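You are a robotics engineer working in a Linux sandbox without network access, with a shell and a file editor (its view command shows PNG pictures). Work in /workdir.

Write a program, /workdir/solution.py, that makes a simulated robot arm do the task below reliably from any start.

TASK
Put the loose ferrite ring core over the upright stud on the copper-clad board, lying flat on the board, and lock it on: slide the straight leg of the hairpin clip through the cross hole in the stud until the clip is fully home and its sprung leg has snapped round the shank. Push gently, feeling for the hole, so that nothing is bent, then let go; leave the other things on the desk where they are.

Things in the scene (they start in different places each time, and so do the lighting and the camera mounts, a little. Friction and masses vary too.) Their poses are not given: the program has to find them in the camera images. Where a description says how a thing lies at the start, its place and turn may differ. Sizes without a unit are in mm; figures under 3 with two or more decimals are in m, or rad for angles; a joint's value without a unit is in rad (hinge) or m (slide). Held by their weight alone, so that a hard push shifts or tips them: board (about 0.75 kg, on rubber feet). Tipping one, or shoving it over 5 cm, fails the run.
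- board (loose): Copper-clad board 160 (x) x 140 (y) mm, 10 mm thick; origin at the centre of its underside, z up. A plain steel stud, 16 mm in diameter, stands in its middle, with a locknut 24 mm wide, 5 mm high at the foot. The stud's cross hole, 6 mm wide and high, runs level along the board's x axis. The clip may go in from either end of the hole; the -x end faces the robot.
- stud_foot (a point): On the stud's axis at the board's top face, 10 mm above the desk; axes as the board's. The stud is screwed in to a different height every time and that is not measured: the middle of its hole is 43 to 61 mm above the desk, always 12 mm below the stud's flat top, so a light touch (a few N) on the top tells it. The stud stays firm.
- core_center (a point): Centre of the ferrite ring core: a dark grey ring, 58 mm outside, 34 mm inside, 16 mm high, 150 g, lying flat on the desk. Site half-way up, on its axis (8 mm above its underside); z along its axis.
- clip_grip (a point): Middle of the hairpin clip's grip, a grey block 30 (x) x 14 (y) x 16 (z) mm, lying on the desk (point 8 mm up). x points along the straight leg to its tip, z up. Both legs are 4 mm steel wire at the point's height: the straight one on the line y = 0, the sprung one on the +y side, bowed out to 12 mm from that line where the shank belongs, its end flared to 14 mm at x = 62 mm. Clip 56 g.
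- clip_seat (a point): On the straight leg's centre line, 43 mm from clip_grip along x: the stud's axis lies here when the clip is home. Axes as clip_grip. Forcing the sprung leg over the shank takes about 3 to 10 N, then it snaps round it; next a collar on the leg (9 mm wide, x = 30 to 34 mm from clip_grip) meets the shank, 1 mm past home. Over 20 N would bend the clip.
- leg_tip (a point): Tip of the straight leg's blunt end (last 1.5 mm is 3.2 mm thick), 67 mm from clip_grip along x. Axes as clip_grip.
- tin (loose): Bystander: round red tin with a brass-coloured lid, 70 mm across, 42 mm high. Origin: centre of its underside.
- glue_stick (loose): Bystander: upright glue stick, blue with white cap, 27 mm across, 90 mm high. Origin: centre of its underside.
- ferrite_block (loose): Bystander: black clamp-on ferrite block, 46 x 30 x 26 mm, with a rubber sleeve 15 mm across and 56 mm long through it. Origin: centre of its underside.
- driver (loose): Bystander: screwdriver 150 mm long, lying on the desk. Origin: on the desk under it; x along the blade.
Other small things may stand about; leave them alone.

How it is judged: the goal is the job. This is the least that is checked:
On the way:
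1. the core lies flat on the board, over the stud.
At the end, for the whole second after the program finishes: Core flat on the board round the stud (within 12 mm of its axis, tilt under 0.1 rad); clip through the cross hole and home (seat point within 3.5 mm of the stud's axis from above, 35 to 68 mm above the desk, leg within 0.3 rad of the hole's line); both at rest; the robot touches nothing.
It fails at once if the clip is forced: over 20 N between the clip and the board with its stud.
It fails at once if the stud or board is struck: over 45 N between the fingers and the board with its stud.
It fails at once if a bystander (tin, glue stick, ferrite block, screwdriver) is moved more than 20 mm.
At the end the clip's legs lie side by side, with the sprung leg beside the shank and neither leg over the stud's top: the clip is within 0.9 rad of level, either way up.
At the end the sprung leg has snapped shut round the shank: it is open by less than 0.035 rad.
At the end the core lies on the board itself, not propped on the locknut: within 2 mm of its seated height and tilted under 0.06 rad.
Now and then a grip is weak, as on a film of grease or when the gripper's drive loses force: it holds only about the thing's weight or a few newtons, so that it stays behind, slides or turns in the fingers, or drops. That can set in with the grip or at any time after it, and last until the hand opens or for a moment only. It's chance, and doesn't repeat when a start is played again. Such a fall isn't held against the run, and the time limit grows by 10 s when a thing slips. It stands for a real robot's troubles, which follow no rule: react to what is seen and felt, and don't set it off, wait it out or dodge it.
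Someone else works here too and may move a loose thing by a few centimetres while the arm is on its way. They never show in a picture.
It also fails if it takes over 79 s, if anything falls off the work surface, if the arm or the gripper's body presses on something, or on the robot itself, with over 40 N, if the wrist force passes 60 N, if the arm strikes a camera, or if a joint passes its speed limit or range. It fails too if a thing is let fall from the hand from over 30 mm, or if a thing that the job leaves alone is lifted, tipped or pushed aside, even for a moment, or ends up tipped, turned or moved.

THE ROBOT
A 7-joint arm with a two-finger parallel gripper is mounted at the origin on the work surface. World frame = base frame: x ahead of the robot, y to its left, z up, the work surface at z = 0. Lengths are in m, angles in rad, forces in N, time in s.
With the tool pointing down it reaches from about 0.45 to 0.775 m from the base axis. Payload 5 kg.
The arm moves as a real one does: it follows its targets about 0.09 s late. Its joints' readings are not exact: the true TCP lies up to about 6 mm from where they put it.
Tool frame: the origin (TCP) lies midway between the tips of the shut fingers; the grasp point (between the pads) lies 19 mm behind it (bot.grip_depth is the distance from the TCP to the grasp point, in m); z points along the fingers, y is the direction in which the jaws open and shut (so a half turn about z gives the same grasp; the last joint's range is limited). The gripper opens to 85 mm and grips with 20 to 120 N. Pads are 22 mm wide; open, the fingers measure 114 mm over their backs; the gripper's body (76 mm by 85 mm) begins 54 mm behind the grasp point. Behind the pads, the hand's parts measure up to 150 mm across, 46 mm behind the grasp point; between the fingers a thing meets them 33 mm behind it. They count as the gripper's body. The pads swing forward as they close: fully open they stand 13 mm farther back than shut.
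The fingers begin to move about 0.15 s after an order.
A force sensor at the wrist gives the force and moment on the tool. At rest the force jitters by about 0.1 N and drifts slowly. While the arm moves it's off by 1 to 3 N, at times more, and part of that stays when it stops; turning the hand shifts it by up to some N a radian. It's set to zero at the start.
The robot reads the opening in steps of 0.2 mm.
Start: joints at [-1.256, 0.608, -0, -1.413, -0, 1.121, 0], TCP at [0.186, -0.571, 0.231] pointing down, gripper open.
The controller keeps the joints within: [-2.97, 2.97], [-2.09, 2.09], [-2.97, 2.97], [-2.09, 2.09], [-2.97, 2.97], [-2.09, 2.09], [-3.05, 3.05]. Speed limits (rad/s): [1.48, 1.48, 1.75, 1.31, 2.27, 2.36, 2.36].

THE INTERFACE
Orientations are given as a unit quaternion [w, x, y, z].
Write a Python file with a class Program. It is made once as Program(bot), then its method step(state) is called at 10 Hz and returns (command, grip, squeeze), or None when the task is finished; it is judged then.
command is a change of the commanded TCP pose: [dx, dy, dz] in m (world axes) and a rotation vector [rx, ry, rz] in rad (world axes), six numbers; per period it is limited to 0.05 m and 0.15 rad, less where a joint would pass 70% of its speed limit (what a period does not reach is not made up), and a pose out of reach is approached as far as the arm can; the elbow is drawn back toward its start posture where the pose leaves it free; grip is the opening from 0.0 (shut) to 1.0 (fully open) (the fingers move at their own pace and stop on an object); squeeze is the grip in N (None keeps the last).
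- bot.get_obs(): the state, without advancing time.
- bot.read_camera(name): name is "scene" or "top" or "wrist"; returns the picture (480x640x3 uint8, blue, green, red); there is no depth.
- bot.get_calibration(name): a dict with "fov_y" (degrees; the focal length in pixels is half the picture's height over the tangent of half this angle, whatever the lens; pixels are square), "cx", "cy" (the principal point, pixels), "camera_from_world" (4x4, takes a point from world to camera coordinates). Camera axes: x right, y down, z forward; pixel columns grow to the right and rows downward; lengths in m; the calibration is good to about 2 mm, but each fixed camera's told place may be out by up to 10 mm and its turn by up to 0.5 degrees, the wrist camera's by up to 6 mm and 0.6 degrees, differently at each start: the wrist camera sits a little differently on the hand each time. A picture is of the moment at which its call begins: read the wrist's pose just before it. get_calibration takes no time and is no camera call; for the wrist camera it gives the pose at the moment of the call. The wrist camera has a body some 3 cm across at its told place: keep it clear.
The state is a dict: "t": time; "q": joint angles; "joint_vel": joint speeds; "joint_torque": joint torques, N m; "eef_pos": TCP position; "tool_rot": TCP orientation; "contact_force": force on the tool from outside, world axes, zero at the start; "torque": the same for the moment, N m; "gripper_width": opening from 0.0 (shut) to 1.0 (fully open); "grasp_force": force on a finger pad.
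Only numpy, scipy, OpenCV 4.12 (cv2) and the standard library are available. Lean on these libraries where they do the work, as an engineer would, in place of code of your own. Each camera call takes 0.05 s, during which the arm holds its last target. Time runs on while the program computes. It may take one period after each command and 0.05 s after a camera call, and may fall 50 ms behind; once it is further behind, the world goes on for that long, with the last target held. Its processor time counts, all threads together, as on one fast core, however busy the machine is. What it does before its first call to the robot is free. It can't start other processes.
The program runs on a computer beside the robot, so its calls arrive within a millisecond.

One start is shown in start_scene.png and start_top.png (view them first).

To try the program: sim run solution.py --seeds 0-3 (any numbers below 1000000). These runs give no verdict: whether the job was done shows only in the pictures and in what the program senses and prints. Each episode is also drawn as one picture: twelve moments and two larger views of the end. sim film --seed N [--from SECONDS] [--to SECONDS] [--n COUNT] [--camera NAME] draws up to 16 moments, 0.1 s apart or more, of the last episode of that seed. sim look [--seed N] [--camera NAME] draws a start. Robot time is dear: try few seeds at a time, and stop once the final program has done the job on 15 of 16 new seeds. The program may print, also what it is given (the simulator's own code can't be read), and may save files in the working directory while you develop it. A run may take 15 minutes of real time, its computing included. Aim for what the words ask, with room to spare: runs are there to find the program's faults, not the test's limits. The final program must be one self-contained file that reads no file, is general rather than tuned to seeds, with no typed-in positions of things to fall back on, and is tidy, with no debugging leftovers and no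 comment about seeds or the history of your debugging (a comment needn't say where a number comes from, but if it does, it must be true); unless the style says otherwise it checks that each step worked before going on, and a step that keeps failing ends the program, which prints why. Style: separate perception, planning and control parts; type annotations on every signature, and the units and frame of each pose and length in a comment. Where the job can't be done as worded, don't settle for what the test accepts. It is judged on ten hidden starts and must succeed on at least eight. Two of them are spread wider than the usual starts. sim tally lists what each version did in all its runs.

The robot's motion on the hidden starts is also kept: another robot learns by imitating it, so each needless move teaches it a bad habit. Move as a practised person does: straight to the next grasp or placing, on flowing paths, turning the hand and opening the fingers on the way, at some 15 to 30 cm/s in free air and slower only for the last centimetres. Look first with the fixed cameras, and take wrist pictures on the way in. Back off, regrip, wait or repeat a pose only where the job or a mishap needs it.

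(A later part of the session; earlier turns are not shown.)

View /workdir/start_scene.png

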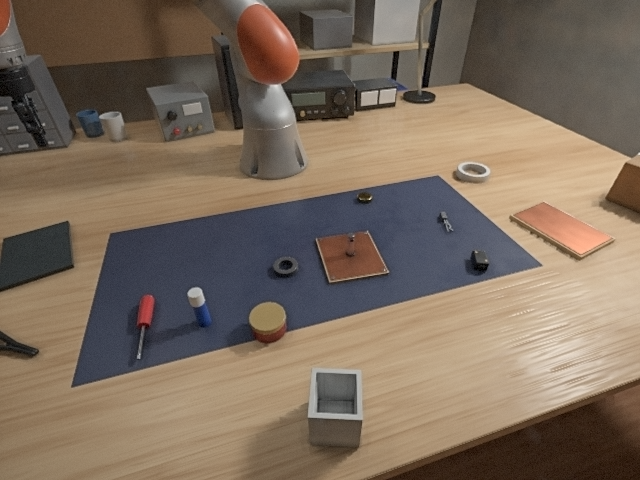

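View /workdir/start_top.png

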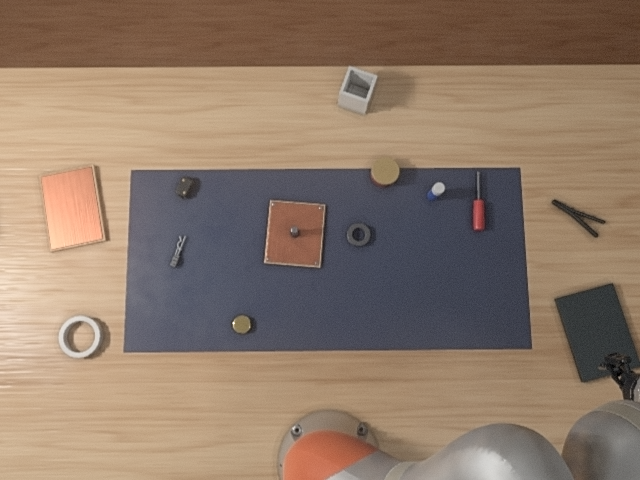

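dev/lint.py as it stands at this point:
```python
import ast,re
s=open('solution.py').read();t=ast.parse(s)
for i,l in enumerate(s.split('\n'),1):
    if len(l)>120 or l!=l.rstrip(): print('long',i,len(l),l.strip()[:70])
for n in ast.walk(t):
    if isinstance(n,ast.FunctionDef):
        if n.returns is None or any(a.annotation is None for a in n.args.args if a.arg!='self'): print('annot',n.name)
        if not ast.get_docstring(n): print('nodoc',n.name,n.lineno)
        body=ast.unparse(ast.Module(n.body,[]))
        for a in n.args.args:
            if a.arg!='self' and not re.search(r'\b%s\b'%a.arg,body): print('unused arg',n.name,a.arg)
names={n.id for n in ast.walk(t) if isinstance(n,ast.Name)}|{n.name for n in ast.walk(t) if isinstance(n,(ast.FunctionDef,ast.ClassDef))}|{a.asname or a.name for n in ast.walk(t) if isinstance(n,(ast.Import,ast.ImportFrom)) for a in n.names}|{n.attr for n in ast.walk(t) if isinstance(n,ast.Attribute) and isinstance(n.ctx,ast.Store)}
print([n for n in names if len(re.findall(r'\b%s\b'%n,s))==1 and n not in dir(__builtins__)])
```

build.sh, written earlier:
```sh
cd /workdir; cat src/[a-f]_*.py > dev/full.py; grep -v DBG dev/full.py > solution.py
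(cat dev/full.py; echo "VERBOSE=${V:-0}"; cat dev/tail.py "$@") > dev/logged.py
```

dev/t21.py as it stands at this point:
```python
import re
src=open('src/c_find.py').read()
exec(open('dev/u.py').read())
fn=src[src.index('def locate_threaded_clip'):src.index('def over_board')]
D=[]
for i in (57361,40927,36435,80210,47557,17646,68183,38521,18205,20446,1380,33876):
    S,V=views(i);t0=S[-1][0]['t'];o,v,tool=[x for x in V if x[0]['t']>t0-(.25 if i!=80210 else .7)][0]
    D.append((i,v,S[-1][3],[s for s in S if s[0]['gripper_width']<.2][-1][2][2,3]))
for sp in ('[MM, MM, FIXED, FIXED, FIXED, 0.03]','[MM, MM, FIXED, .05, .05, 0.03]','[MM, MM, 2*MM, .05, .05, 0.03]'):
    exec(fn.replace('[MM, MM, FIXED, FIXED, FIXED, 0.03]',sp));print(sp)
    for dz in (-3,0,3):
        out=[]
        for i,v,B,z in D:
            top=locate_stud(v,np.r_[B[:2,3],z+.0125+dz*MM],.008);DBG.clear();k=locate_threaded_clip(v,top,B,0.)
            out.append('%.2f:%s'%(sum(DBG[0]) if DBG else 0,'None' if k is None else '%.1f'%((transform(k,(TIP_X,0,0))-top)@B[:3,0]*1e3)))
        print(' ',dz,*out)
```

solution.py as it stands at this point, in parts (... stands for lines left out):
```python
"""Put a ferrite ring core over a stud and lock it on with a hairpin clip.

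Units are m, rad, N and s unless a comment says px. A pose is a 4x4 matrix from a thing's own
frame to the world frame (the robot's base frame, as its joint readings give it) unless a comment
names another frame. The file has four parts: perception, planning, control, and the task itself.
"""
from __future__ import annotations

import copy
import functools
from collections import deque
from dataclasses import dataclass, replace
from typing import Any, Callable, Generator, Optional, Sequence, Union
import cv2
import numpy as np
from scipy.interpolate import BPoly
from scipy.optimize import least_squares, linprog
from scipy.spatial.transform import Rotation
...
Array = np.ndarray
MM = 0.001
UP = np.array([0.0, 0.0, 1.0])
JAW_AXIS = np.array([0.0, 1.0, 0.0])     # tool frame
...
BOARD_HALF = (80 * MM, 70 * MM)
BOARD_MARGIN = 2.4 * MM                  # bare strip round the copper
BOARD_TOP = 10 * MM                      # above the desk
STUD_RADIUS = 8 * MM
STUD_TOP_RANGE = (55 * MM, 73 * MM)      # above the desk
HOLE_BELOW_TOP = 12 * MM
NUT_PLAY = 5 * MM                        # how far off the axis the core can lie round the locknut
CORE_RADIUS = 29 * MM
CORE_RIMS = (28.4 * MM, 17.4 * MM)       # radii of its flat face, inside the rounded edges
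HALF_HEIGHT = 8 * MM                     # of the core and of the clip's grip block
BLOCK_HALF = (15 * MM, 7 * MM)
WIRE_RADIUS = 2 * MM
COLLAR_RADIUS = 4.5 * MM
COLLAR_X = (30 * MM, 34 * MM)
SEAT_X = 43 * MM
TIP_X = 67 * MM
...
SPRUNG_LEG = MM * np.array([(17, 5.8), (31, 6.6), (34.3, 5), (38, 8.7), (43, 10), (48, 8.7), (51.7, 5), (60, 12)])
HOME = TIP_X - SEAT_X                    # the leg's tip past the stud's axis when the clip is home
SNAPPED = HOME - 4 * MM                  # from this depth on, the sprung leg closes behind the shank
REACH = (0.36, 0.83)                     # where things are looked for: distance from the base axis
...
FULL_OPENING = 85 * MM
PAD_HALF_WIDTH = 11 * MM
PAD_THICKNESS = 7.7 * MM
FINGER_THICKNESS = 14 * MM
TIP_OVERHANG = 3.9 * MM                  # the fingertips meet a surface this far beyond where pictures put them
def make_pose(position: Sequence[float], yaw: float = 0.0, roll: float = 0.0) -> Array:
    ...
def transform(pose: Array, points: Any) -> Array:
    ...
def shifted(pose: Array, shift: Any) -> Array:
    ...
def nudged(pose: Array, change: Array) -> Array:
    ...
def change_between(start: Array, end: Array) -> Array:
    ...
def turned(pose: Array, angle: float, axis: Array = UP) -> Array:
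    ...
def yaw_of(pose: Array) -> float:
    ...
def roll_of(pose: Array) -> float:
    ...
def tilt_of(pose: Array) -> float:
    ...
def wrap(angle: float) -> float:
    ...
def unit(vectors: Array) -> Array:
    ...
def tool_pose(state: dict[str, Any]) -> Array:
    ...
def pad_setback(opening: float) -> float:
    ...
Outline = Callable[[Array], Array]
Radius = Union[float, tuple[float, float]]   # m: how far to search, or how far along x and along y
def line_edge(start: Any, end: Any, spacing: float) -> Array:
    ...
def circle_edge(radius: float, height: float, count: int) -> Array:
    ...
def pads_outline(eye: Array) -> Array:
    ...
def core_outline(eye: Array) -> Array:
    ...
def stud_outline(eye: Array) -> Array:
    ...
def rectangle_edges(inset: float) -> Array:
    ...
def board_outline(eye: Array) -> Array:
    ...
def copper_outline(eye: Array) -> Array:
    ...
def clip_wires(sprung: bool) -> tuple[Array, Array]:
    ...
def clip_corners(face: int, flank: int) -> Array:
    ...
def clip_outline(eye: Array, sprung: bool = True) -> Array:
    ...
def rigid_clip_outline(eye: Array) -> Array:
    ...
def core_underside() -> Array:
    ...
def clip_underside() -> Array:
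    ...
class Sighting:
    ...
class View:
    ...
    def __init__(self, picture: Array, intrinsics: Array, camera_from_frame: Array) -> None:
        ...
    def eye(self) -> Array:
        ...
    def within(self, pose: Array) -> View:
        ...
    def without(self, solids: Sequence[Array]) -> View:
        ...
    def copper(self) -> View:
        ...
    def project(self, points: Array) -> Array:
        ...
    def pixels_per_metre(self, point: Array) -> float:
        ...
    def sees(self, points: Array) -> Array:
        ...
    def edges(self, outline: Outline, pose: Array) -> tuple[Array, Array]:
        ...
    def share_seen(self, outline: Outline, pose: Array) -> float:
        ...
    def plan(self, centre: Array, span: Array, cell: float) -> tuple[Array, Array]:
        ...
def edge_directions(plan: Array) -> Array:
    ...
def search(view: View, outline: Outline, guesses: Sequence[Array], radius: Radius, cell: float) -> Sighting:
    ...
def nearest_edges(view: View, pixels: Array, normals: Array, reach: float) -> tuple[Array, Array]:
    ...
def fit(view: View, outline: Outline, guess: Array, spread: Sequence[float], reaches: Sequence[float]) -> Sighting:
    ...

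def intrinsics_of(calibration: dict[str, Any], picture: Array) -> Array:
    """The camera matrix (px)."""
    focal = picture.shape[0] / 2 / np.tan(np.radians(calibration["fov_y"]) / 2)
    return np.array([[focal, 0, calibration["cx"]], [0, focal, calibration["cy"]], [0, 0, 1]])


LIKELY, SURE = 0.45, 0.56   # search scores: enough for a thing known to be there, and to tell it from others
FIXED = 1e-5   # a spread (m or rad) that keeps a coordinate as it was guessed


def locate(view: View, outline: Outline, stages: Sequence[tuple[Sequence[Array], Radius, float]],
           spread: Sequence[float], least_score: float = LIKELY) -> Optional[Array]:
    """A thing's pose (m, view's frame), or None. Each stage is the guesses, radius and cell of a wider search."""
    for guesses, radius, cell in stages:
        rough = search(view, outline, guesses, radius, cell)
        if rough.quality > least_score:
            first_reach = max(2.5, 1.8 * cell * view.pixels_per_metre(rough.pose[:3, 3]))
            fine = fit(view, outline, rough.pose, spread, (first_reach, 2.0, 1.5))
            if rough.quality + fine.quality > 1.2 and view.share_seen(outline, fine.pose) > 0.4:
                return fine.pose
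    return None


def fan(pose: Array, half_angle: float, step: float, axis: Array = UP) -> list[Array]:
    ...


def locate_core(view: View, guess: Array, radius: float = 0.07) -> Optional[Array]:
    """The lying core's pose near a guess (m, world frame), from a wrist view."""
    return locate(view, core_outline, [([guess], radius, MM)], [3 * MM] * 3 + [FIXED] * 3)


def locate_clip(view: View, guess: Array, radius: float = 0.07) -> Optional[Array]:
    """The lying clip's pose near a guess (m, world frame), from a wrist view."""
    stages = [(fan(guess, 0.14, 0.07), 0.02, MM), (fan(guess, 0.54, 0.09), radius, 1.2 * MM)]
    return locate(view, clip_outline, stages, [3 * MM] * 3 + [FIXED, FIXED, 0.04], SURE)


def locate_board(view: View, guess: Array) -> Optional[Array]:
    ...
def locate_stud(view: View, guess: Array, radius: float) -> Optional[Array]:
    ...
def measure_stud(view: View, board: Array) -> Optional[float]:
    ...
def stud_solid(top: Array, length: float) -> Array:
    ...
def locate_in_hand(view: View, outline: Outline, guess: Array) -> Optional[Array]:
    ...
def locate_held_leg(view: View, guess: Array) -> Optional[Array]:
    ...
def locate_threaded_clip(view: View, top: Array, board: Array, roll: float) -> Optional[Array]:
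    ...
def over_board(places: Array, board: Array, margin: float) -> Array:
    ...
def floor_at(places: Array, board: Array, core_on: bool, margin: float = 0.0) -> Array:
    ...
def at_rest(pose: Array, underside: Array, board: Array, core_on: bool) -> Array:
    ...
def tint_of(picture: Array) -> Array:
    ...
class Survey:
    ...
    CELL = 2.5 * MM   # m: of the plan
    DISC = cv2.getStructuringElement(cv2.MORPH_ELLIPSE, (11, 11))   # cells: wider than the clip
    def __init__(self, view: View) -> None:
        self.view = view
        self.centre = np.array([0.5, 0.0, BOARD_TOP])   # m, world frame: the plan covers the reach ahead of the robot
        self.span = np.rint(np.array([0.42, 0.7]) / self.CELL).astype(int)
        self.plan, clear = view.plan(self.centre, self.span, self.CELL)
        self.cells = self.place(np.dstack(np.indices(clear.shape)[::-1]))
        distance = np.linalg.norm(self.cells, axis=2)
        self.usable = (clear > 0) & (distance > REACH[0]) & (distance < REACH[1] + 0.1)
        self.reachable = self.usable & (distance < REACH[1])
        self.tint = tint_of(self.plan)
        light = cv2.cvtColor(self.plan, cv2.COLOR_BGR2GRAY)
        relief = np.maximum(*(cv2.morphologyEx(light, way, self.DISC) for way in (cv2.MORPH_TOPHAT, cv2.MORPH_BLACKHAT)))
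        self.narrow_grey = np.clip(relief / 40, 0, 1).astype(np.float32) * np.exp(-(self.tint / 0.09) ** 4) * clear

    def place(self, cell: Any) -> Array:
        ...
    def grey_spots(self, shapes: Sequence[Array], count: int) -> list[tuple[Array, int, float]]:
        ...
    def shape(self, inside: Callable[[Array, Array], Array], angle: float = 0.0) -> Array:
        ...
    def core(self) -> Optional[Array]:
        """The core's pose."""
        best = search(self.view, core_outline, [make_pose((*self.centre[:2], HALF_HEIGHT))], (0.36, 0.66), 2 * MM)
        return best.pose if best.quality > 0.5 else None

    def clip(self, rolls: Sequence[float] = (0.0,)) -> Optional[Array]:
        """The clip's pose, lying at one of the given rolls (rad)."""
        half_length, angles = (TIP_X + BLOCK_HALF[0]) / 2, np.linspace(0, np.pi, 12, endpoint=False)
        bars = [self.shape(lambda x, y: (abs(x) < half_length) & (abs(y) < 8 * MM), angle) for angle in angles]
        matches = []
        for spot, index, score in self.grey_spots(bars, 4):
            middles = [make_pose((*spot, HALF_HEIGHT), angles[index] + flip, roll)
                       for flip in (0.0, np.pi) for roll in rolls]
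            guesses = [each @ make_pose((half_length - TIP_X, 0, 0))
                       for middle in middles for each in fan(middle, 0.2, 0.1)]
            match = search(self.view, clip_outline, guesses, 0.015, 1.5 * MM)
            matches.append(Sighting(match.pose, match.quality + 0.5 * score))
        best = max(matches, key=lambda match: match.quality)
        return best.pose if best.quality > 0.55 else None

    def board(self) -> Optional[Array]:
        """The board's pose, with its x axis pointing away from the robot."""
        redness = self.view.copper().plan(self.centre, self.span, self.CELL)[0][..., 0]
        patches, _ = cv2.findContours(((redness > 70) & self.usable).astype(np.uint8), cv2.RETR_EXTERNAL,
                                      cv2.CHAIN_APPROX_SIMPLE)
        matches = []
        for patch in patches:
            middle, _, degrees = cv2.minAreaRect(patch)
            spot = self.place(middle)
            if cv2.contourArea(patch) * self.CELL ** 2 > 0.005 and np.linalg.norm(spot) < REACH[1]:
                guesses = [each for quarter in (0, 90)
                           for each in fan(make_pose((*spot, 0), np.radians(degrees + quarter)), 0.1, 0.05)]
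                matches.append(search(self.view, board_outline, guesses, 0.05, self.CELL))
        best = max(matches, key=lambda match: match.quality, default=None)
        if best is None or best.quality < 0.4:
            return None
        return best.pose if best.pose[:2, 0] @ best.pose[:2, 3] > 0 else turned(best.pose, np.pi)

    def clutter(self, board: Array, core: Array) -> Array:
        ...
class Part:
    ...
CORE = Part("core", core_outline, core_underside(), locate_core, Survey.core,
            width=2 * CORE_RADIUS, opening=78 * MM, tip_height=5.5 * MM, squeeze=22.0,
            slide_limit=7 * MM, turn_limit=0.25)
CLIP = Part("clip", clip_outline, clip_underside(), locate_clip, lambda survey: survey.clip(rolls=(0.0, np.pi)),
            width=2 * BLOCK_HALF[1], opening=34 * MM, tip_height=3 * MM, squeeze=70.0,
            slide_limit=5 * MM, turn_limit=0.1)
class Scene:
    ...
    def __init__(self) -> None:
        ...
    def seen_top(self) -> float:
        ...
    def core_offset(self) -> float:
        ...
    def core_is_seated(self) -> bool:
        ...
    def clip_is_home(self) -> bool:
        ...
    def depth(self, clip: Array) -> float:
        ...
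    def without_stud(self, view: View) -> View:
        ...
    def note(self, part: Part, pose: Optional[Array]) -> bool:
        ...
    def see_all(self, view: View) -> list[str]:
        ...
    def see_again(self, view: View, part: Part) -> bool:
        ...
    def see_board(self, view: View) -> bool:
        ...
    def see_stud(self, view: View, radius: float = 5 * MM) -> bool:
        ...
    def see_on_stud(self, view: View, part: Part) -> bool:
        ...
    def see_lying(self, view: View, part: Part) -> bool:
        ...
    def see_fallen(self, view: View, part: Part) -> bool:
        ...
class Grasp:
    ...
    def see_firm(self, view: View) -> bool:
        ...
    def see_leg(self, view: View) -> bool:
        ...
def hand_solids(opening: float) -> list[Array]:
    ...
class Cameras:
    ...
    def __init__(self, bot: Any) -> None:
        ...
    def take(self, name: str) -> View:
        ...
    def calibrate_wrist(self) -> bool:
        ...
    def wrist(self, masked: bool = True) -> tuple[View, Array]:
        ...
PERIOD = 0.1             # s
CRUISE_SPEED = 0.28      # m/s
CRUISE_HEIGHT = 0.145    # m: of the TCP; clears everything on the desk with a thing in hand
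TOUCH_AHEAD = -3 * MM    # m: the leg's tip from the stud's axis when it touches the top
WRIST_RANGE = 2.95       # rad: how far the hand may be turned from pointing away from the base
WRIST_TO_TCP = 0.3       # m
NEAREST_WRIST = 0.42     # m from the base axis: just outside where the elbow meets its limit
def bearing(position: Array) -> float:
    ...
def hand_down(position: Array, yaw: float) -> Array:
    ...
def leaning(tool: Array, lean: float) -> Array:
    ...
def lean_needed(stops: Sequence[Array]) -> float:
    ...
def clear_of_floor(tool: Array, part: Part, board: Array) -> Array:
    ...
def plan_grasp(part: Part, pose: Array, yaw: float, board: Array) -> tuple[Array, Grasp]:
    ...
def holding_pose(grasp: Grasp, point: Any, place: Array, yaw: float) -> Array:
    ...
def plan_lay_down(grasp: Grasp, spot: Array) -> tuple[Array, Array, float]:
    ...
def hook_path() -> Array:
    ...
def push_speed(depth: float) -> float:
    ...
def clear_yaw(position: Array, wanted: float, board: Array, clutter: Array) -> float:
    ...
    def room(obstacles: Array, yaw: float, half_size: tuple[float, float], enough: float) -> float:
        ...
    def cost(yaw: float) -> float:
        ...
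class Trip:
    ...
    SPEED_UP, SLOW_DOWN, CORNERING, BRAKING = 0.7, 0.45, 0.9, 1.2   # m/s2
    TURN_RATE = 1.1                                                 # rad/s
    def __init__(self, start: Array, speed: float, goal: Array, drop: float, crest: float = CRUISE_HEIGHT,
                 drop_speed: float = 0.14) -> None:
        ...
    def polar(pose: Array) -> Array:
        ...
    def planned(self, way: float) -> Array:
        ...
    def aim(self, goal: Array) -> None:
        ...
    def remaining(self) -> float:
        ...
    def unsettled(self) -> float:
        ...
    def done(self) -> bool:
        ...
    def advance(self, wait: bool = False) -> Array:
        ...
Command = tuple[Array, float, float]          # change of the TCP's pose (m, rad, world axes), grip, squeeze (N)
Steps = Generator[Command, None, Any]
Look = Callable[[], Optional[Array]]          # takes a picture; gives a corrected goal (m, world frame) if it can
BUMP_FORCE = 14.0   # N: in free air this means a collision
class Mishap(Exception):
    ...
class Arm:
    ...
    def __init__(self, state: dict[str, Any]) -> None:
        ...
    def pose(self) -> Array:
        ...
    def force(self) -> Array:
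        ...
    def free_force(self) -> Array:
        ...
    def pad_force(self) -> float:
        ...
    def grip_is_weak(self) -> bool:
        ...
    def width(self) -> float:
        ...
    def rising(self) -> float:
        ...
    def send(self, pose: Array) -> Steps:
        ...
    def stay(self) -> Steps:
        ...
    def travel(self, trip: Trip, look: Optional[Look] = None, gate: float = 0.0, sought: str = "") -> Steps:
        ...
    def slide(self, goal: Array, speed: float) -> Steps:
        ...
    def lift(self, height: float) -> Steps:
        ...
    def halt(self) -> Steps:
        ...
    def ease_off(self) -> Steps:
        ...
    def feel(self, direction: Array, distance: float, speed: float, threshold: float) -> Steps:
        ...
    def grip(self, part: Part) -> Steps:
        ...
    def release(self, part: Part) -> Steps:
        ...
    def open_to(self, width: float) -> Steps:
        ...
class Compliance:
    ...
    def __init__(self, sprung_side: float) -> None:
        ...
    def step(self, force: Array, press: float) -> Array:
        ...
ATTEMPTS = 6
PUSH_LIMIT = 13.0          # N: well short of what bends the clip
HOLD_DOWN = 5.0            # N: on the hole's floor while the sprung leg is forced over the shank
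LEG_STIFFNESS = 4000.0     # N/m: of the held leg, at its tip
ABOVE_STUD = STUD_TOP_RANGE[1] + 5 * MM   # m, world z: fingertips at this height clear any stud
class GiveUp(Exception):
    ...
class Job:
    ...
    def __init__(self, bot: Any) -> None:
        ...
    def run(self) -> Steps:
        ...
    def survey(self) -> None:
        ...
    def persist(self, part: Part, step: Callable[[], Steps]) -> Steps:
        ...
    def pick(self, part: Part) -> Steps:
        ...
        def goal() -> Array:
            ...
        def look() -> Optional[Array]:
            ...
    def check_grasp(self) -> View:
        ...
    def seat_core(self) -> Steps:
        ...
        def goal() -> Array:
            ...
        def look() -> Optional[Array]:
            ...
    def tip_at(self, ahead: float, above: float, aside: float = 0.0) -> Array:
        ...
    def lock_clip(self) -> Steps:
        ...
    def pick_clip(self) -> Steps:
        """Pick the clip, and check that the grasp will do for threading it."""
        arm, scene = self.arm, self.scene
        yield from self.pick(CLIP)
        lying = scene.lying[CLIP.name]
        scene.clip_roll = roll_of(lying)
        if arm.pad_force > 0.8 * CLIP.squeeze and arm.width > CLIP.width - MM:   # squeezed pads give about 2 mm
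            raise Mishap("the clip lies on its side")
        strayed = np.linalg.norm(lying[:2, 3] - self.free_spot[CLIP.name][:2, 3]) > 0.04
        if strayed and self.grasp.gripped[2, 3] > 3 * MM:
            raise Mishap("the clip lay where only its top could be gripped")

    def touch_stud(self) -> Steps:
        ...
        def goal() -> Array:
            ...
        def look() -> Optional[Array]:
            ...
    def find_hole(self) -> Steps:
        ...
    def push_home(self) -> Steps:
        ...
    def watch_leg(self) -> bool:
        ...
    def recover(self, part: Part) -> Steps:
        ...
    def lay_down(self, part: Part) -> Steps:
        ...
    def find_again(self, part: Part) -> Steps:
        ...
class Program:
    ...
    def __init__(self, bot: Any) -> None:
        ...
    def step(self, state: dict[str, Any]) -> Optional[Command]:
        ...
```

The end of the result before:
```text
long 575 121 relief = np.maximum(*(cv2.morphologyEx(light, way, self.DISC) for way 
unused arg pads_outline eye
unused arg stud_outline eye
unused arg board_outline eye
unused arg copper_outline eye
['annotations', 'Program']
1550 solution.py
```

```bash
cd /workdir && python3 - <<'E'
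exec(open('dev/ed.py').read())
sub('src/f_task.py',('''        scene.clip_roll = roll_of(lying)
''','''        scene.clip_roll = roll_of(lying)
        if scene.threaded:
            return
'''))
sub('src/c_find.py',('''        relief = np.maximum(*(cv2.morphologyEx(light, way, self.DISC) for way in (cv2.MORPH_TOPHAT, cv2.MORPH_BLACKHAT)))
''','''        relief = np.maximum(cv2.morphologyEx(light, cv2.MORPH_TOPHAT, self.DISC),
                            cv2.morphologyEx(light, cv2.MORPH_BLACKHAT, self.DISC))
'''),
('''LIKELY, SURE = 0.45, 0.56   # search scores: enough for a thing known to be there, and to tell it from others
FIXED = 1e-5   # a spread (m or rad) that keeps a coordinate as it was guessed
''','''LIKELY = 0.45   # search score that will do for a thing known to be there
SURE = 0.56     # search score that tells the clip from other thin things
FIXED = 1e-5    # a spread (m or rad) that keeps a coordinate as it was guessed
'''),
('''    """A thing's pose (m, view's frame), or None. Each stage is the guesses, radius and cell of a wider search."""''',
'''    """A thing's pose (m, view's frame), or None.

    Each stage is the guesses, radius and cell of a wider `search`; `spread` is as for `fit`.
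    """'''),
('"""The lying core\'s pose near a guess (m, world frame), from a wrist view."""','"""The lying core\'s pose within `radius` (m) of a guess (m, world frame), from a wrist view."""'),
('''def locate_clip(view: View, guess: Array, radius: float = 0.07)''','''def locate_clip(view: View, guess: Array)'''),
('(fan(guess, 0.54, 0.09), radius, 1.2 * MM)','(fan(guess, 0.54, 0.09), 0.07, 1.2 * MM)'),
('''        """The core's pose."""''','''        """The core's pose (m, world frame)."""'''),
('''"""The clip's pose, lying at''','''"""The clip's pose (m, world frame), lying at'''),
('''"""The board's pose, with its x''','''"""The board's pose (m, world frame), with its x'''))
sub('src/a_head.py',('''names another frame. The file has four parts: perception, planning, control, and the task itself.
''','''names another frame. After some shared sizes and geometry the file has four parts: perception,
planning, control, and the task itself.
'''))
E
sh dev/build.sh; python3 dev/lint.py | grep -v nodoc; sed -n '1,135p' solution.py; sed -n '/^LIKELY/,/^class Scene/p' solution.py
```

```text
unused arg pads_outline eye
unused arg stud_outline eye
unused arg board_outline eye
unused arg copper_outline eye
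['annotations', 'Program']
"""Put a ferrite ring core over a stud and lock it on with a hairpin clip.

Units are m, rad, N and s unless a comment says px. A pose is a 4x4 matrix from a thing's own
frame to the world frame (the robot's base frame, as its joint readings give it) unless a comment
names another frame. After some shared sizes and geometry the file has four parts: perception,
planning, control, and the task itself.
"""
from __future__ import annotations

import copy
import functools
from collections import deque
from dataclasses import dataclass, replace
from typing import Any, Callable, Generator, Optional, Sequence, Union

import cv2
import numpy as np
from scipy.interpolate import BPoly
from scipy.optimize import least_squares, linprog
from scipy.spatial.transform import Rotation

cv2.setNumThreads(1)

Array = np.ndarray
MM = 0.001
UP = np.array([0.0, 0.0, 1.0])
JAW_AXIS = np.array([0.0, 1.0, 0.0])     # tool frame

# Sizes of the things (m), each in its own frame.
BOARD_HALF = (80 * MM, 70 * MM)
BOARD_MARGIN = 2.4 * MM                  # bare strip round the copper
BOARD_TOP = 10 * MM                      # above the desk
STUD_RADIUS = 8 * MM
STUD_TOP_RANGE = (55 * MM, 73 * MM)      # above the desk
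HOLE_BELOW_TOP = 12 * MM
NUT_PLAY = 5 * MM                        # how far off the axis the core can lie round the locknut
CORE_RADIUS = 29 * MM
CORE_RIMS = (28.4 * MM, 17.4 * MM)       # radii of its flat face, inside the rounded edges
HALF_HEIGHT = 8 * MM                     # of the core and of the clip's grip block
BLOCK_HALF = (15 * MM, 7 * MM)
WIRE_RADIUS = 2 * MM
COLLAR_RADIUS = 4.5 * MM
COLLAR_X = (30 * MM, 34 * MM)
SEAT_X = 43 * MM
TIP_X = 67 * MM
# Bends of the sprung leg's centre line (x, y).
SPRUNG_LEG = MM * np.array([(17, 5.8), (31, 6.6), (34.3, 5), (38, 8.7), (43, 10), (48, 8.7), (51.7, 5), (60, 12)])
HOME = TIP_X - SEAT_X                    # the leg's tip past the stud's axis when the clip is home
SNAPPED = HOME - 4 * MM                  # from this depth on, the sprung leg closes behind the shank

REACH = (0.36, 0.83)                     # where things are looked for: distance from the base axis

# The hand (m, tool frame).
FULL_OPENING = 85 * MM
PAD_HALF_WIDTH = 11 * MM
PAD_THICKNESS = 7.7 * MM
FINGER_THICKNESS = 14 * MM
TIP_OVERHANG = 3.9 * MM                  # the fingertips meet a surface this far beyond where pictures put them


def make_pose(position: Sequence[float], yaw: float = 0.0, roll: float = 0.0) -> Array:
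    """Pose at `position` (m), rolled about its own x axis and yawed about the vertical (rad)."""
    pose = np.eye(4)
    pose[:3, :3] = Rotation.from_euler("xz", [roll, yaw]).as_matrix()
    pose[:3, 3] = position
    return pose


def transform(pose: Array, points: Any) -> Array:
    """Points (m) given in the pose's own frame, in its parent frame."""
    return np.asarray(points, float) @ pose[:3, :3].T + pose[:3, 3]


def shifted(pose: Array, shift: Any) -> Array:
    """The pose moved by `shift` (m, parent axes)."""
    moved = pose.copy()
    moved[:3, 3] += shift
    return moved


def nudged(pose: Array, change: Array) -> Array:
    """The pose moved (m) and turned about its own origin (rotation vector, rad), in its parent's axes."""
    moved = shifted(pose, change[:3])
    moved[:3, :3] = Rotation.from_rotvec(change[3:]).as_matrix() @ pose[:3, :3]
    return moved


def change_between(start: Array, end: Array) -> Array:
    """The shift (m) and rotation vector (rad) that `nudged` needs to take one pose to another."""
    return np.append(end[:3, 3] - start[:3, 3], Rotation.from_matrix(end[:3, :3] @ start[:3, :3].T).as_rotvec())


def turned(pose: Array, angle: float, axis: Array = UP) -> Array:
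    """The pose turned by `angle` (rad) about an axis (parent's axes) through its own origin."""
    return nudged(pose, np.append(np.zeros(3), angle * axis))


def yaw_of(pose: Array) -> float:
    """Heading (rad) of the pose's x axis about the parent's z axis."""
    return float(np.arctan2(pose[1, 0], pose[0, 0]))


def roll_of(pose: Array) -> float:
    """Roll (rad) of a thing that lies about level: 0 if it is the right way up, else pi."""
    return 0.0 if pose[2, 2] > 0 else np.pi


def tilt_of(pose: Array) -> float:
    """Angle (rad) between the pose's z axis and the parent's, either way up."""
    return float(np.arccos(min(1.0, abs(pose[2, 2]))))


def wrap(angle: float) -> float:
    """The same angle (rad) within half a turn of zero."""
    return (angle + np.pi) % (2 * np.pi) - np.pi


def unit(vectors: Array) -> Array:
    """Vectors scaled to length one along the last axis."""
    return vectors / np.maximum(np.linalg.norm(vectors, axis=-1, keepdims=True), 1e-12)


def tool_pose(state: dict[str, Any]) -> Array:
    """Pose of the TCP (m, world frame) in a robot state."""
    pose = make_pose(state["eef_pos"])
    pose[:3, :3] = Rotation.from_quat(state["tool_rot"], scalar_first=True).as_matrix()
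    return pose


def pad_setback(opening: float) -> float:
    """How far (m) the fingertips stand behind the TCP at a given opening (m)."""
    return float(np.interp(opening, MM * np.array([0, 14, 30, 45, 58, 72, 85]),
                           MM * np.array([0, 0, 0.8, 2.6, 5.0, 8.6, 13.0])))


LIKELY = 0.45   # search score that will do for a thing known to be there
SURE = 0.56     # search score that tells the clip from other thin things
FIXED = 1e-5    # a spread (m or rad) that keeps a coordinate as it was guessed


def locate(view: View, outline: Outline, stages: Sequence[tuple[Sequence[Array], Radius, float]],
           spread: Sequence[float], least_score: float = LIKELY) -> Optional[Array]:
    """A thing's pose (m, view's frame), or None.

    Each stage is the guesses, radius and cell of a wider `search`; `spread` is as for `fit`.
    """
    for guesses, radius, cell in stages:
        rough = search(view, outline, guesses, radius, cell)
        if rough.quality > least_score:
            first_reach = max(2.5, 1.8 * cell * view.pixels_per_metre(rough.pose[:3, 3]))
            fine = fit(view, outline, rough.pose, spread, (first_reach, 2.0, 1.5))
            if rough.quality + fine.quality > 1.2 and view.share_seen(outline, fine.pose) > 0.4:
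                return fine.pose
    return None


def fan(pose: Array, half_angle: float, step: float, axis: Array = UP) -> list[Array]:
    """The pose, and copies turned about an axis by up to `half_angle` either way, `step` apart (rad)."""
    count = round(half_angle / step)
    return [turned(pose, step * i, axis) for i in sorted(range(-count, count + 1), key=abs)]


def locate_core(view: View, guess: Array, radius: float = 0.07) -> Optional[Array]:
    """The lying core's pose within `radius` (m) of a guess (m, world frame), from a wrist view."""
    return locate(view, core_outline, [([guess], radius, MM)], [3 * MM] * 3 + [FIXED] * 3)


def locate_clip(view: View, guess: Array) -> Optional[Array]:
    """The lying clip's pose near a guess (m, world frame), from a wrist view."""
    stages = [(fan(guess, 0.14, 0.07), 0.02, MM), (fan(guess, 0.54, 0.09), 0.07, 1.2 * MM)]
    return locate(view, clip_outline, stages, [3 * MM] * 3 + [FIXED, FIXED, 0.04], SURE)


def locate_board(view: View, guess: Array) -> Optional[Array]:
    """The board's pose near a guess (m, world frame), from a wrist view."""
    stages = [(fan(guess, 0.04, 0.04), 0.024, 2 * MM), (fan(guess, 0.4, 0.05), 0.08, 2.5 * MM)]
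    spread = [3 * MM] * 3 + [FIXED, FIXED, 0.03]
    pose = locate(view.copper(), copper_outline, stages, spread)
    return locate(view, board_outline, stages, spread) if pose is None else pose   # glare bleaches the copper


def locate_stud(view: View, guess: Array, radius: float) -> Optional[Array]:
    """The middle of the stud's top (m, world frame), at the height of a guess and within `radius` (m) of it."""
    pose = locate(view, stud_outline, [([make_pose(guess)], radius, 0.4 * MM)], [MM, MM] + [FIXED] * 4)
    return None if pose is None else pose[:3, 3]


def measure_stud(view: View, board: Array) -> Optional[float]:
    """Height (m) of the stud's top above the board's underside, if the view is slanted enough to tell."""
    sight = unit(view.eye - transform(board, (0, 0, STUD_TOP_RANGE[0])))
    if np.linalg.norm(sight[:2]) < 0.2:
        return None
    tops = [shifted(board, height * UP) for height in np.arange(STUD_TOP_RANGE[0], STUD_TOP_RANGE[1] + MM, MM)]
    pose = locate(view, stud_outline, [(tops, MM, 0.5 * MM)], [0.03 * MM, 0.03 * MM, 3 * MM] + [FIXED] * 3)
    return None if pose is None else float(pose[2, 3] - board[2, 3])


def stud_solid(top: Array, length: float) -> Array:
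    """Points (m, world frame) that span the stud from its top down by `length` (m)."""
    return top + np.vstack([circle_edge(STUD_RADIUS, z, 16)[:, :3] for z in (0.0, -length)])


def locate_in_hand(view: View, outline: Outline, guess: Array) -> Optional[Array]:
    """Pose (m, tool frame) of a thing between the pads, however it has slid on them or turned about the jaw axis."""
    sunk = [shifted(guess, depth * MM * UP) for depth in (0, 5, 10)]
    stages = [(fan(guess, 0.07, 0.07, JAW_AXIS), (3 * MM, 0.0), 0.6 * MM),
              ([each for pose in sunk for each in fan(pose, 1.5, 0.1, JAW_AXIS)], (12 * MM, 0.0), 0.8 * MM)]
    return locate(view, outline, stages, [MM, 0.3 * MM, MM, FIXED, 0.02, 0.01])


def locate_held_leg(view: View, guess: Array) -> Optional[Array]:
    """Pose (m, tool frame) of the held clip at the height and pitch of a guess: where its straight leg points."""
    centred = turned(shifted(guess, -guess[1, 3] * JAW_AXIS), -yaw_of(guess))   # as the pads hold it
    stages = [(fan(centred, 0.007, 0.007), (14 * MM, 0.0), 0.4 * MM)]
    return locate(view, rigid_clip_outline, stages, [MM, 0.3 * MM, FIXED, FIXED, FIXED, 0.005])


def locate_threaded_clip(view: View, top: Array, board: Array, roll: float) -> Optional[Array]:
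    """Pose (m, world frame) of a clip that hangs in the hole of the stud whose top is at `top`, or None."""
    hole = make_pose(top - HOLE_BELOW_TOP * UP, yaw_of(board))
    guesses = [turned(hole, yaw) @ turned(np.eye(4), -sag, JAW_AXIS) @ make_pose((-back, 0, 0), 0.0, roll + lean)
               for back, sag in ((SEAT_X, 0.12), (SEAT_X + 11 * MM, 0.14))
               for yaw in (0.0, -0.05, 0.05, -0.1, 0.1) for lean in (0.0, -0.3, 0.3)]
    view = view.without([stud_solid(top, HOLE_BELOW_TOP - WIRE_RADIUS)])
    pose = locate(view, rigid_clip_outline, [(guesses, 8 * MM, 0.7 * MM)], [MM, MM, 2 * MM, 0.05, 0.05, 0.03])
    if pose is None:
        return None
    along, aside, _ = transform(np.linalg.inv(pose), hole[:3, 3])
    return pose if along < TIP_X + 2 * MM and abs(aside) < 3 * MM else None


def over_board(places: Array, board: Array, margin: float) -> Array:
    """Which places (m, world x and y) are on the board at this pose, or within `margin` (m) of it."""
    return (np.abs((places - board[:2, 3]) @ board[:2, :2]) < np.add(BOARD_HALF, margin)).all(axis=1)


def floor_at(places: Array, board: Array, core_on: bool, margin: float = 0.0) -> Array:
    """Level (m, world z) at each place (m, world x and y) of the desk, the board, or the core if it is on."""
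    on_core = core_on & (np.linalg.norm(places - board[:2, 3], axis=1) < CORE_RADIUS + margin)
    return board[2, 3] + BOARD_TOP * over_board(places, board, margin) + 2 * HALF_HEIGHT * on_core


def at_rest(pose: Array, underside: Array, board: Array, core_on: bool) -> Array:
    """How a thing must lie (m, world frame) at the place and heading of `pose`: flat, or leaning on an edge.

    `underside` holds points (m, the thing's frame) on which it can rest, the first under its centre of mass.
    """
    flat = make_pose((*pose[:2, 3], 0.0), yaw_of(pose), roll_of(pose))
    places = transform(flat, underside)[:, :2]
    plane = np.c_[places - flat[:2, 3], np.ones(len(places))]
    slope_x, slope_y, height = linprog(plane[0], -plane, underside[:, 2] - floor_at(places, board, core_on),
                                       bounds=[(-0.6, 0.6), (-0.6, 0.6), (None, None)]).x
    return nudged(flat, np.array([0.0, 0.0, height, slope_y, -slope_x, 0.0]))


def tint_of(picture: Array) -> Array:
    """How blue (positive) or red (negative) each pixel is, whatever its brightness."""
    blue, _, red = cv2.split(picture.astype(np.float32) + 4)
    return (blue - red) / (blue + red)


class Survey:
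    """The desk as one view shows it from above: rough poses of the things (m, world frame), and the clutter."""

    CELL = 2.5 * MM   # m: of the plan
    DISC = cv2.getStructuringElement(cv2.MORPH_ELLIPSE, (11, 11))   # cells: wider than the clip

    def __init__(self, view: View) -> None:
        self.view = view
        self.centre = np.array([0.5, 0.0, BOARD_TOP])   # m, world frame: the plan covers the reach ahead of the robot
        self.span = np.rint(np.array([0.42, 0.7]) / self.CELL).astype(int)
        self.plan, clear = view.plan(self.centre, self.span, self.CELL)
        self.cells = self.place(np.dstack(np.indices(clear.shape)[::-1]))
        distance = np.linalg.norm(self.cells, axis=2)
        self.usable = (clear > 0) & (distance > REACH[0]) & (distance < REACH[1] + 0.1)
        self.reachable = self.usable & (distance < REACH[1])
        self.tint = tint_of(self.plan)
        light = cv2.cvtColor(self.plan, cv2.COLOR_BGR2GRAY)
        relief = np.maximum(cv2.morphologyEx(light, cv2.MORPH_TOPHAT, self.DISC),
                            cv2.morphologyEx(light, cv2.MORPH_BLACKHAT, self.DISC))
        self.narrow_grey = np.clip(relief / 40, 0, 1).astype(np.float32) * np.exp(-(self.tint / 0.09) ** 4) * clear

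    def place(self, cell: Any) -> Array:
        """Position (m, world x and y) of a column and row."""
        return self.centre[:2] + (np.asarray(cell) - self.span) * self.CELL

    def grey_spots(self, shapes: Sequence[Array], count: int) -> list[tuple[Array, int, float]]:
        """Best matches of shapes with the narrow grey things in view: position (m), shape's index, score."""
        scores = np.array([cv2.filter2D(self.narrow_grey, -1, shape) for shape in shapes])
        best, spots = scores.max(axis=0) * self.reachable, []
        for _ in range(count):
            _, score, _, (column, row) = cv2.minMaxLoc(best)
            spots.append((self.place((column, row)), int(scores[:, row, column].argmax()), score))
            cv2.circle(best, (column, row), round(0.04 / self.CELL), 0.0, -1)
        return spots

    def shape(self, inside: Callable[[Array, Array], Array], angle: float = 0.0) -> Array:
        """Kernel that gives the mean on a shape less the mean just round it; `inside` takes x and y (m)."""
        y, x = self.CELL * np.mgrid[-24:25, -24:25]
        body = inside(x * np.cos(angle) + y * np.sin(angle), y * np.cos(angle) - x * np.sin(angle)).astype(np.uint8)
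        border = cv2.dilate(body, self.DISC) - body
        return (body / body.sum() - border / border.sum()).astype(np.float32)

    def core(self) -> Optional[Array]:
        """The core's pose (m, world frame)."""
        best = search(self.view, core_outline, [make_pose((*self.centre[:2], HALF_HEIGHT))], (0.36, 0.66), 2 * MM)
        return best.pose if best.quality > 0.5 else None

    def clip(self, rolls: Sequence[float] = (0.0,)) -> Optional[Array]:
        """The clip's pose (m, world frame), lying at one of the given rolls (rad)."""
        half_length, angles = (TIP_X + BLOCK_HALF[0]) / 2, np.linspace(0, np.pi, 12, endpoint=False)
        bars = [self.shape(lambda x, y: (abs(x) < half_length) & (abs(y) < 8 * MM), angle) for angle in angles]
        matches = []
        for spot, index, score in self.grey_spots(bars, 4):
            middles = [make_pose((*spot, HALF_HEIGHT), angles[index] + flip, roll)
                       for flip in (0.0, np.pi) for roll in rolls]
            guesses = [each @ make_pose((half_length - TIP_X, 0, 0))
                       for middle in middles for each in fan(middle, 0.2, 0.1)]
            match = search(self.view, clip_outline, guesses, 0.015, 1.5 * MM)
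            matches.append(Sighting(match.pose, match.quality + 0.5 * score))
        best = max(matches, key=lambda match: match.quality)
        return best.pose if best.quality > 0.55 else None

    def board(self) -> Optional[Array]:
        """The board's pose (m, world frame), with its x axis pointing away from the robot."""
        redness = self.view.copper().plan(self.centre, self.span, self.CELL)[0][..., 0]
        patches, _ = cv2.findContours(((redness > 70) & self.usable).astype(np.uint8), cv2.RETR_EXTERNAL,
                                      cv2.CHAIN_APPROX_SIMPLE)
        matches = []
        for patch in patches:
            middle, _, degrees = cv2.minAreaRect(patch)
            spot = self.place(middle)
            if cv2.contourArea(patch) * self.CELL ** 2 > 0.005 and np.linalg.norm(spot) < REACH[1]:
                guesses = [each for quarter in (0, 90)
                           for each in fan(make_pose((*spot, 0), np.radians(degrees + quarter)), 0.1, 0.05)]
                matches.append(search(self.view, board_outline, guesses, 0.05, self.CELL))
        best = max(matches, key=lambda match: match.quality, default=None)
        if best is None or best.quality < 0.4:
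            return None
        return best.pose if best.pose[:2, 0] @ best.pose[:2, 3] > 0 else turned(best.pose, np.pi)

    def clutter(self, board: Array, core: Array) -> Array:
        """Positions (m, world x and y) covered by anything but the board and the core at these poses."""
        ground = cv2.medianBlur(self.plan, 45)
        lighter = (self.plan.astype(np.float32) - ground).mean(axis=2) > 25
        mat_coloured = (self.tint > 0.05) & (self.tint < 0.22)
        marked = (lighter | (np.abs(self.tint - tint_of(ground)) > 0.07)) & ~mat_coloured & self.usable
        places = self.cells[cv2.morphologyEx(marked.astype(np.uint8), cv2.MORPH_OPEN, np.ones((3, 3))) > 0]
        off_core = np.linalg.norm(places - core[:2, 3], axis=1) > CORE_RADIUS + 8 * MM
        return places[off_core & ~over_board(places, board, 15 * MM)]


@dataclass(frozen=True)
class Part:
    """A thing to be picked up, and how."""
    name: str
    outline: Outline
    underside: Array             # m, its own frame: the points it can rest on
    locate: Callable[[View, Array], Optional[Array]]
    spot: Callable[[Survey], Optional[Array]]   # finds it wherever and however it has fallen
    width: float                 # m, between the pads
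    opening: float               # m, of the hand on its way in
    tip_height: float            # m, of the fingertips above the thing's underside
    squeeze: float               # N
    slide_limit: float           # m it may slide in the fingers before it needs a new grip
    turn_limit: float            # rad, likewise


# The core is held high up, which leaves room for the stud under the palm.
CORE = Part("core", core_outline, core_underside(), locate_core, Survey.core,
            width=2 * CORE_RADIUS, opening=78 * MM, tip_height=5.5 * MM, squeeze=22.0,
            slide_limit=7 * MM, turn_limit=0.25)
CLIP = Part("clip", clip_outline, clip_underside(), locate_clip, lambda survey: survey.clip(rolls=(0.0, np.pi)),
            width=2 * BLOCK_HALF[1], opening=34 * MM, tip_height=3 * MM, squeeze=70.0,
            slide_limit=5 * MM, turn_limit=0.1)


class Scene:
```

```bash
cd /workdir && python3 - <<'E'
exec(open('dev/ed.py').read())
sub('src/c_find.py',('   # finds it wherever and however it has fallen','   # its rough pose (m, world frame) anywhere in view'),
('    locate: Callable[[View, Array], Optional[Array]]\n','    locate: Callable[[View, Array], Optional[Array]]   # its pose (m, world frame) near a guess\n'),
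('    spot: Callable[[Survey], Optional[Array]]   #','    spot: Callable[[Survey], Optional[Array]]          #'),
('0.0, roll + lean)','0.0, roll + sway)'),('for lean in (0.0, -0.3, 0.3)]','for sway in (0.0, -0.3, 0.3)]'))
E
sh dev/build.sh; sim run solution.py --seeds 200-203
```

```text
seed 200: ran (22.53 s, 0.13 s of it while the program computed)
  peaks (forces smoothed over 0.04 s; joint_speed as a share of its limit): {'wrist_N': 14.97, 'joint_speed': 0.4}
  printed:
    Done: the core is 1.2 mm off centre, the clip 0.4 mm from home.
seed 201: ran (23.59 s, 0.14 s of it while the program computed)
  peaks (forces smoothed over 0.04 s; joint_speed as a share of its limit): {'wrist_N': 10.34, 'joint_speed': 0.29}
  printed:
    Done: the core is 1.0 mm off centre, the clip 0.6 mm from home.
seed 202: ran (23.35 s, 0.2 s of it while the program computed)
  peaks (forces smoothed over 0.04 s; joint_speed as a share of its limit): {'wrist_N': 16.58, 'joint_speed': 0.28}
  printed:
    Done: the core is 0.5 mm off centre, the clip 0.4 mm from home.
seed 203: ran (27.08 s, 0.28 s of it while the program computed)
  peaks (forces smoothed over 0.04 s; joint_speed as a share of its limit): {'wrist_N': 15.66, 'joint_speed': 0.42}; upsets: ['core was moved 23 mm at 3.8 s']
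  printed:
    13.5 s: the grip on the clip is too weak to push it in
    Done: the core is 0.3 mm off centre, the clip 0.2 mm from home.
seed 200 drawn, picture: /workdir/pics/film_73_200.png
seed 201 drawn, picture: /workdir/pics/film_73_201.png
seed 202 drawn, picture: /workdir/pics/film_73_202.png
seed 203 drawn, picture: /workdir/pics/film_73_203.png
4 run
```

View /workdir/pics/film_73_203.png

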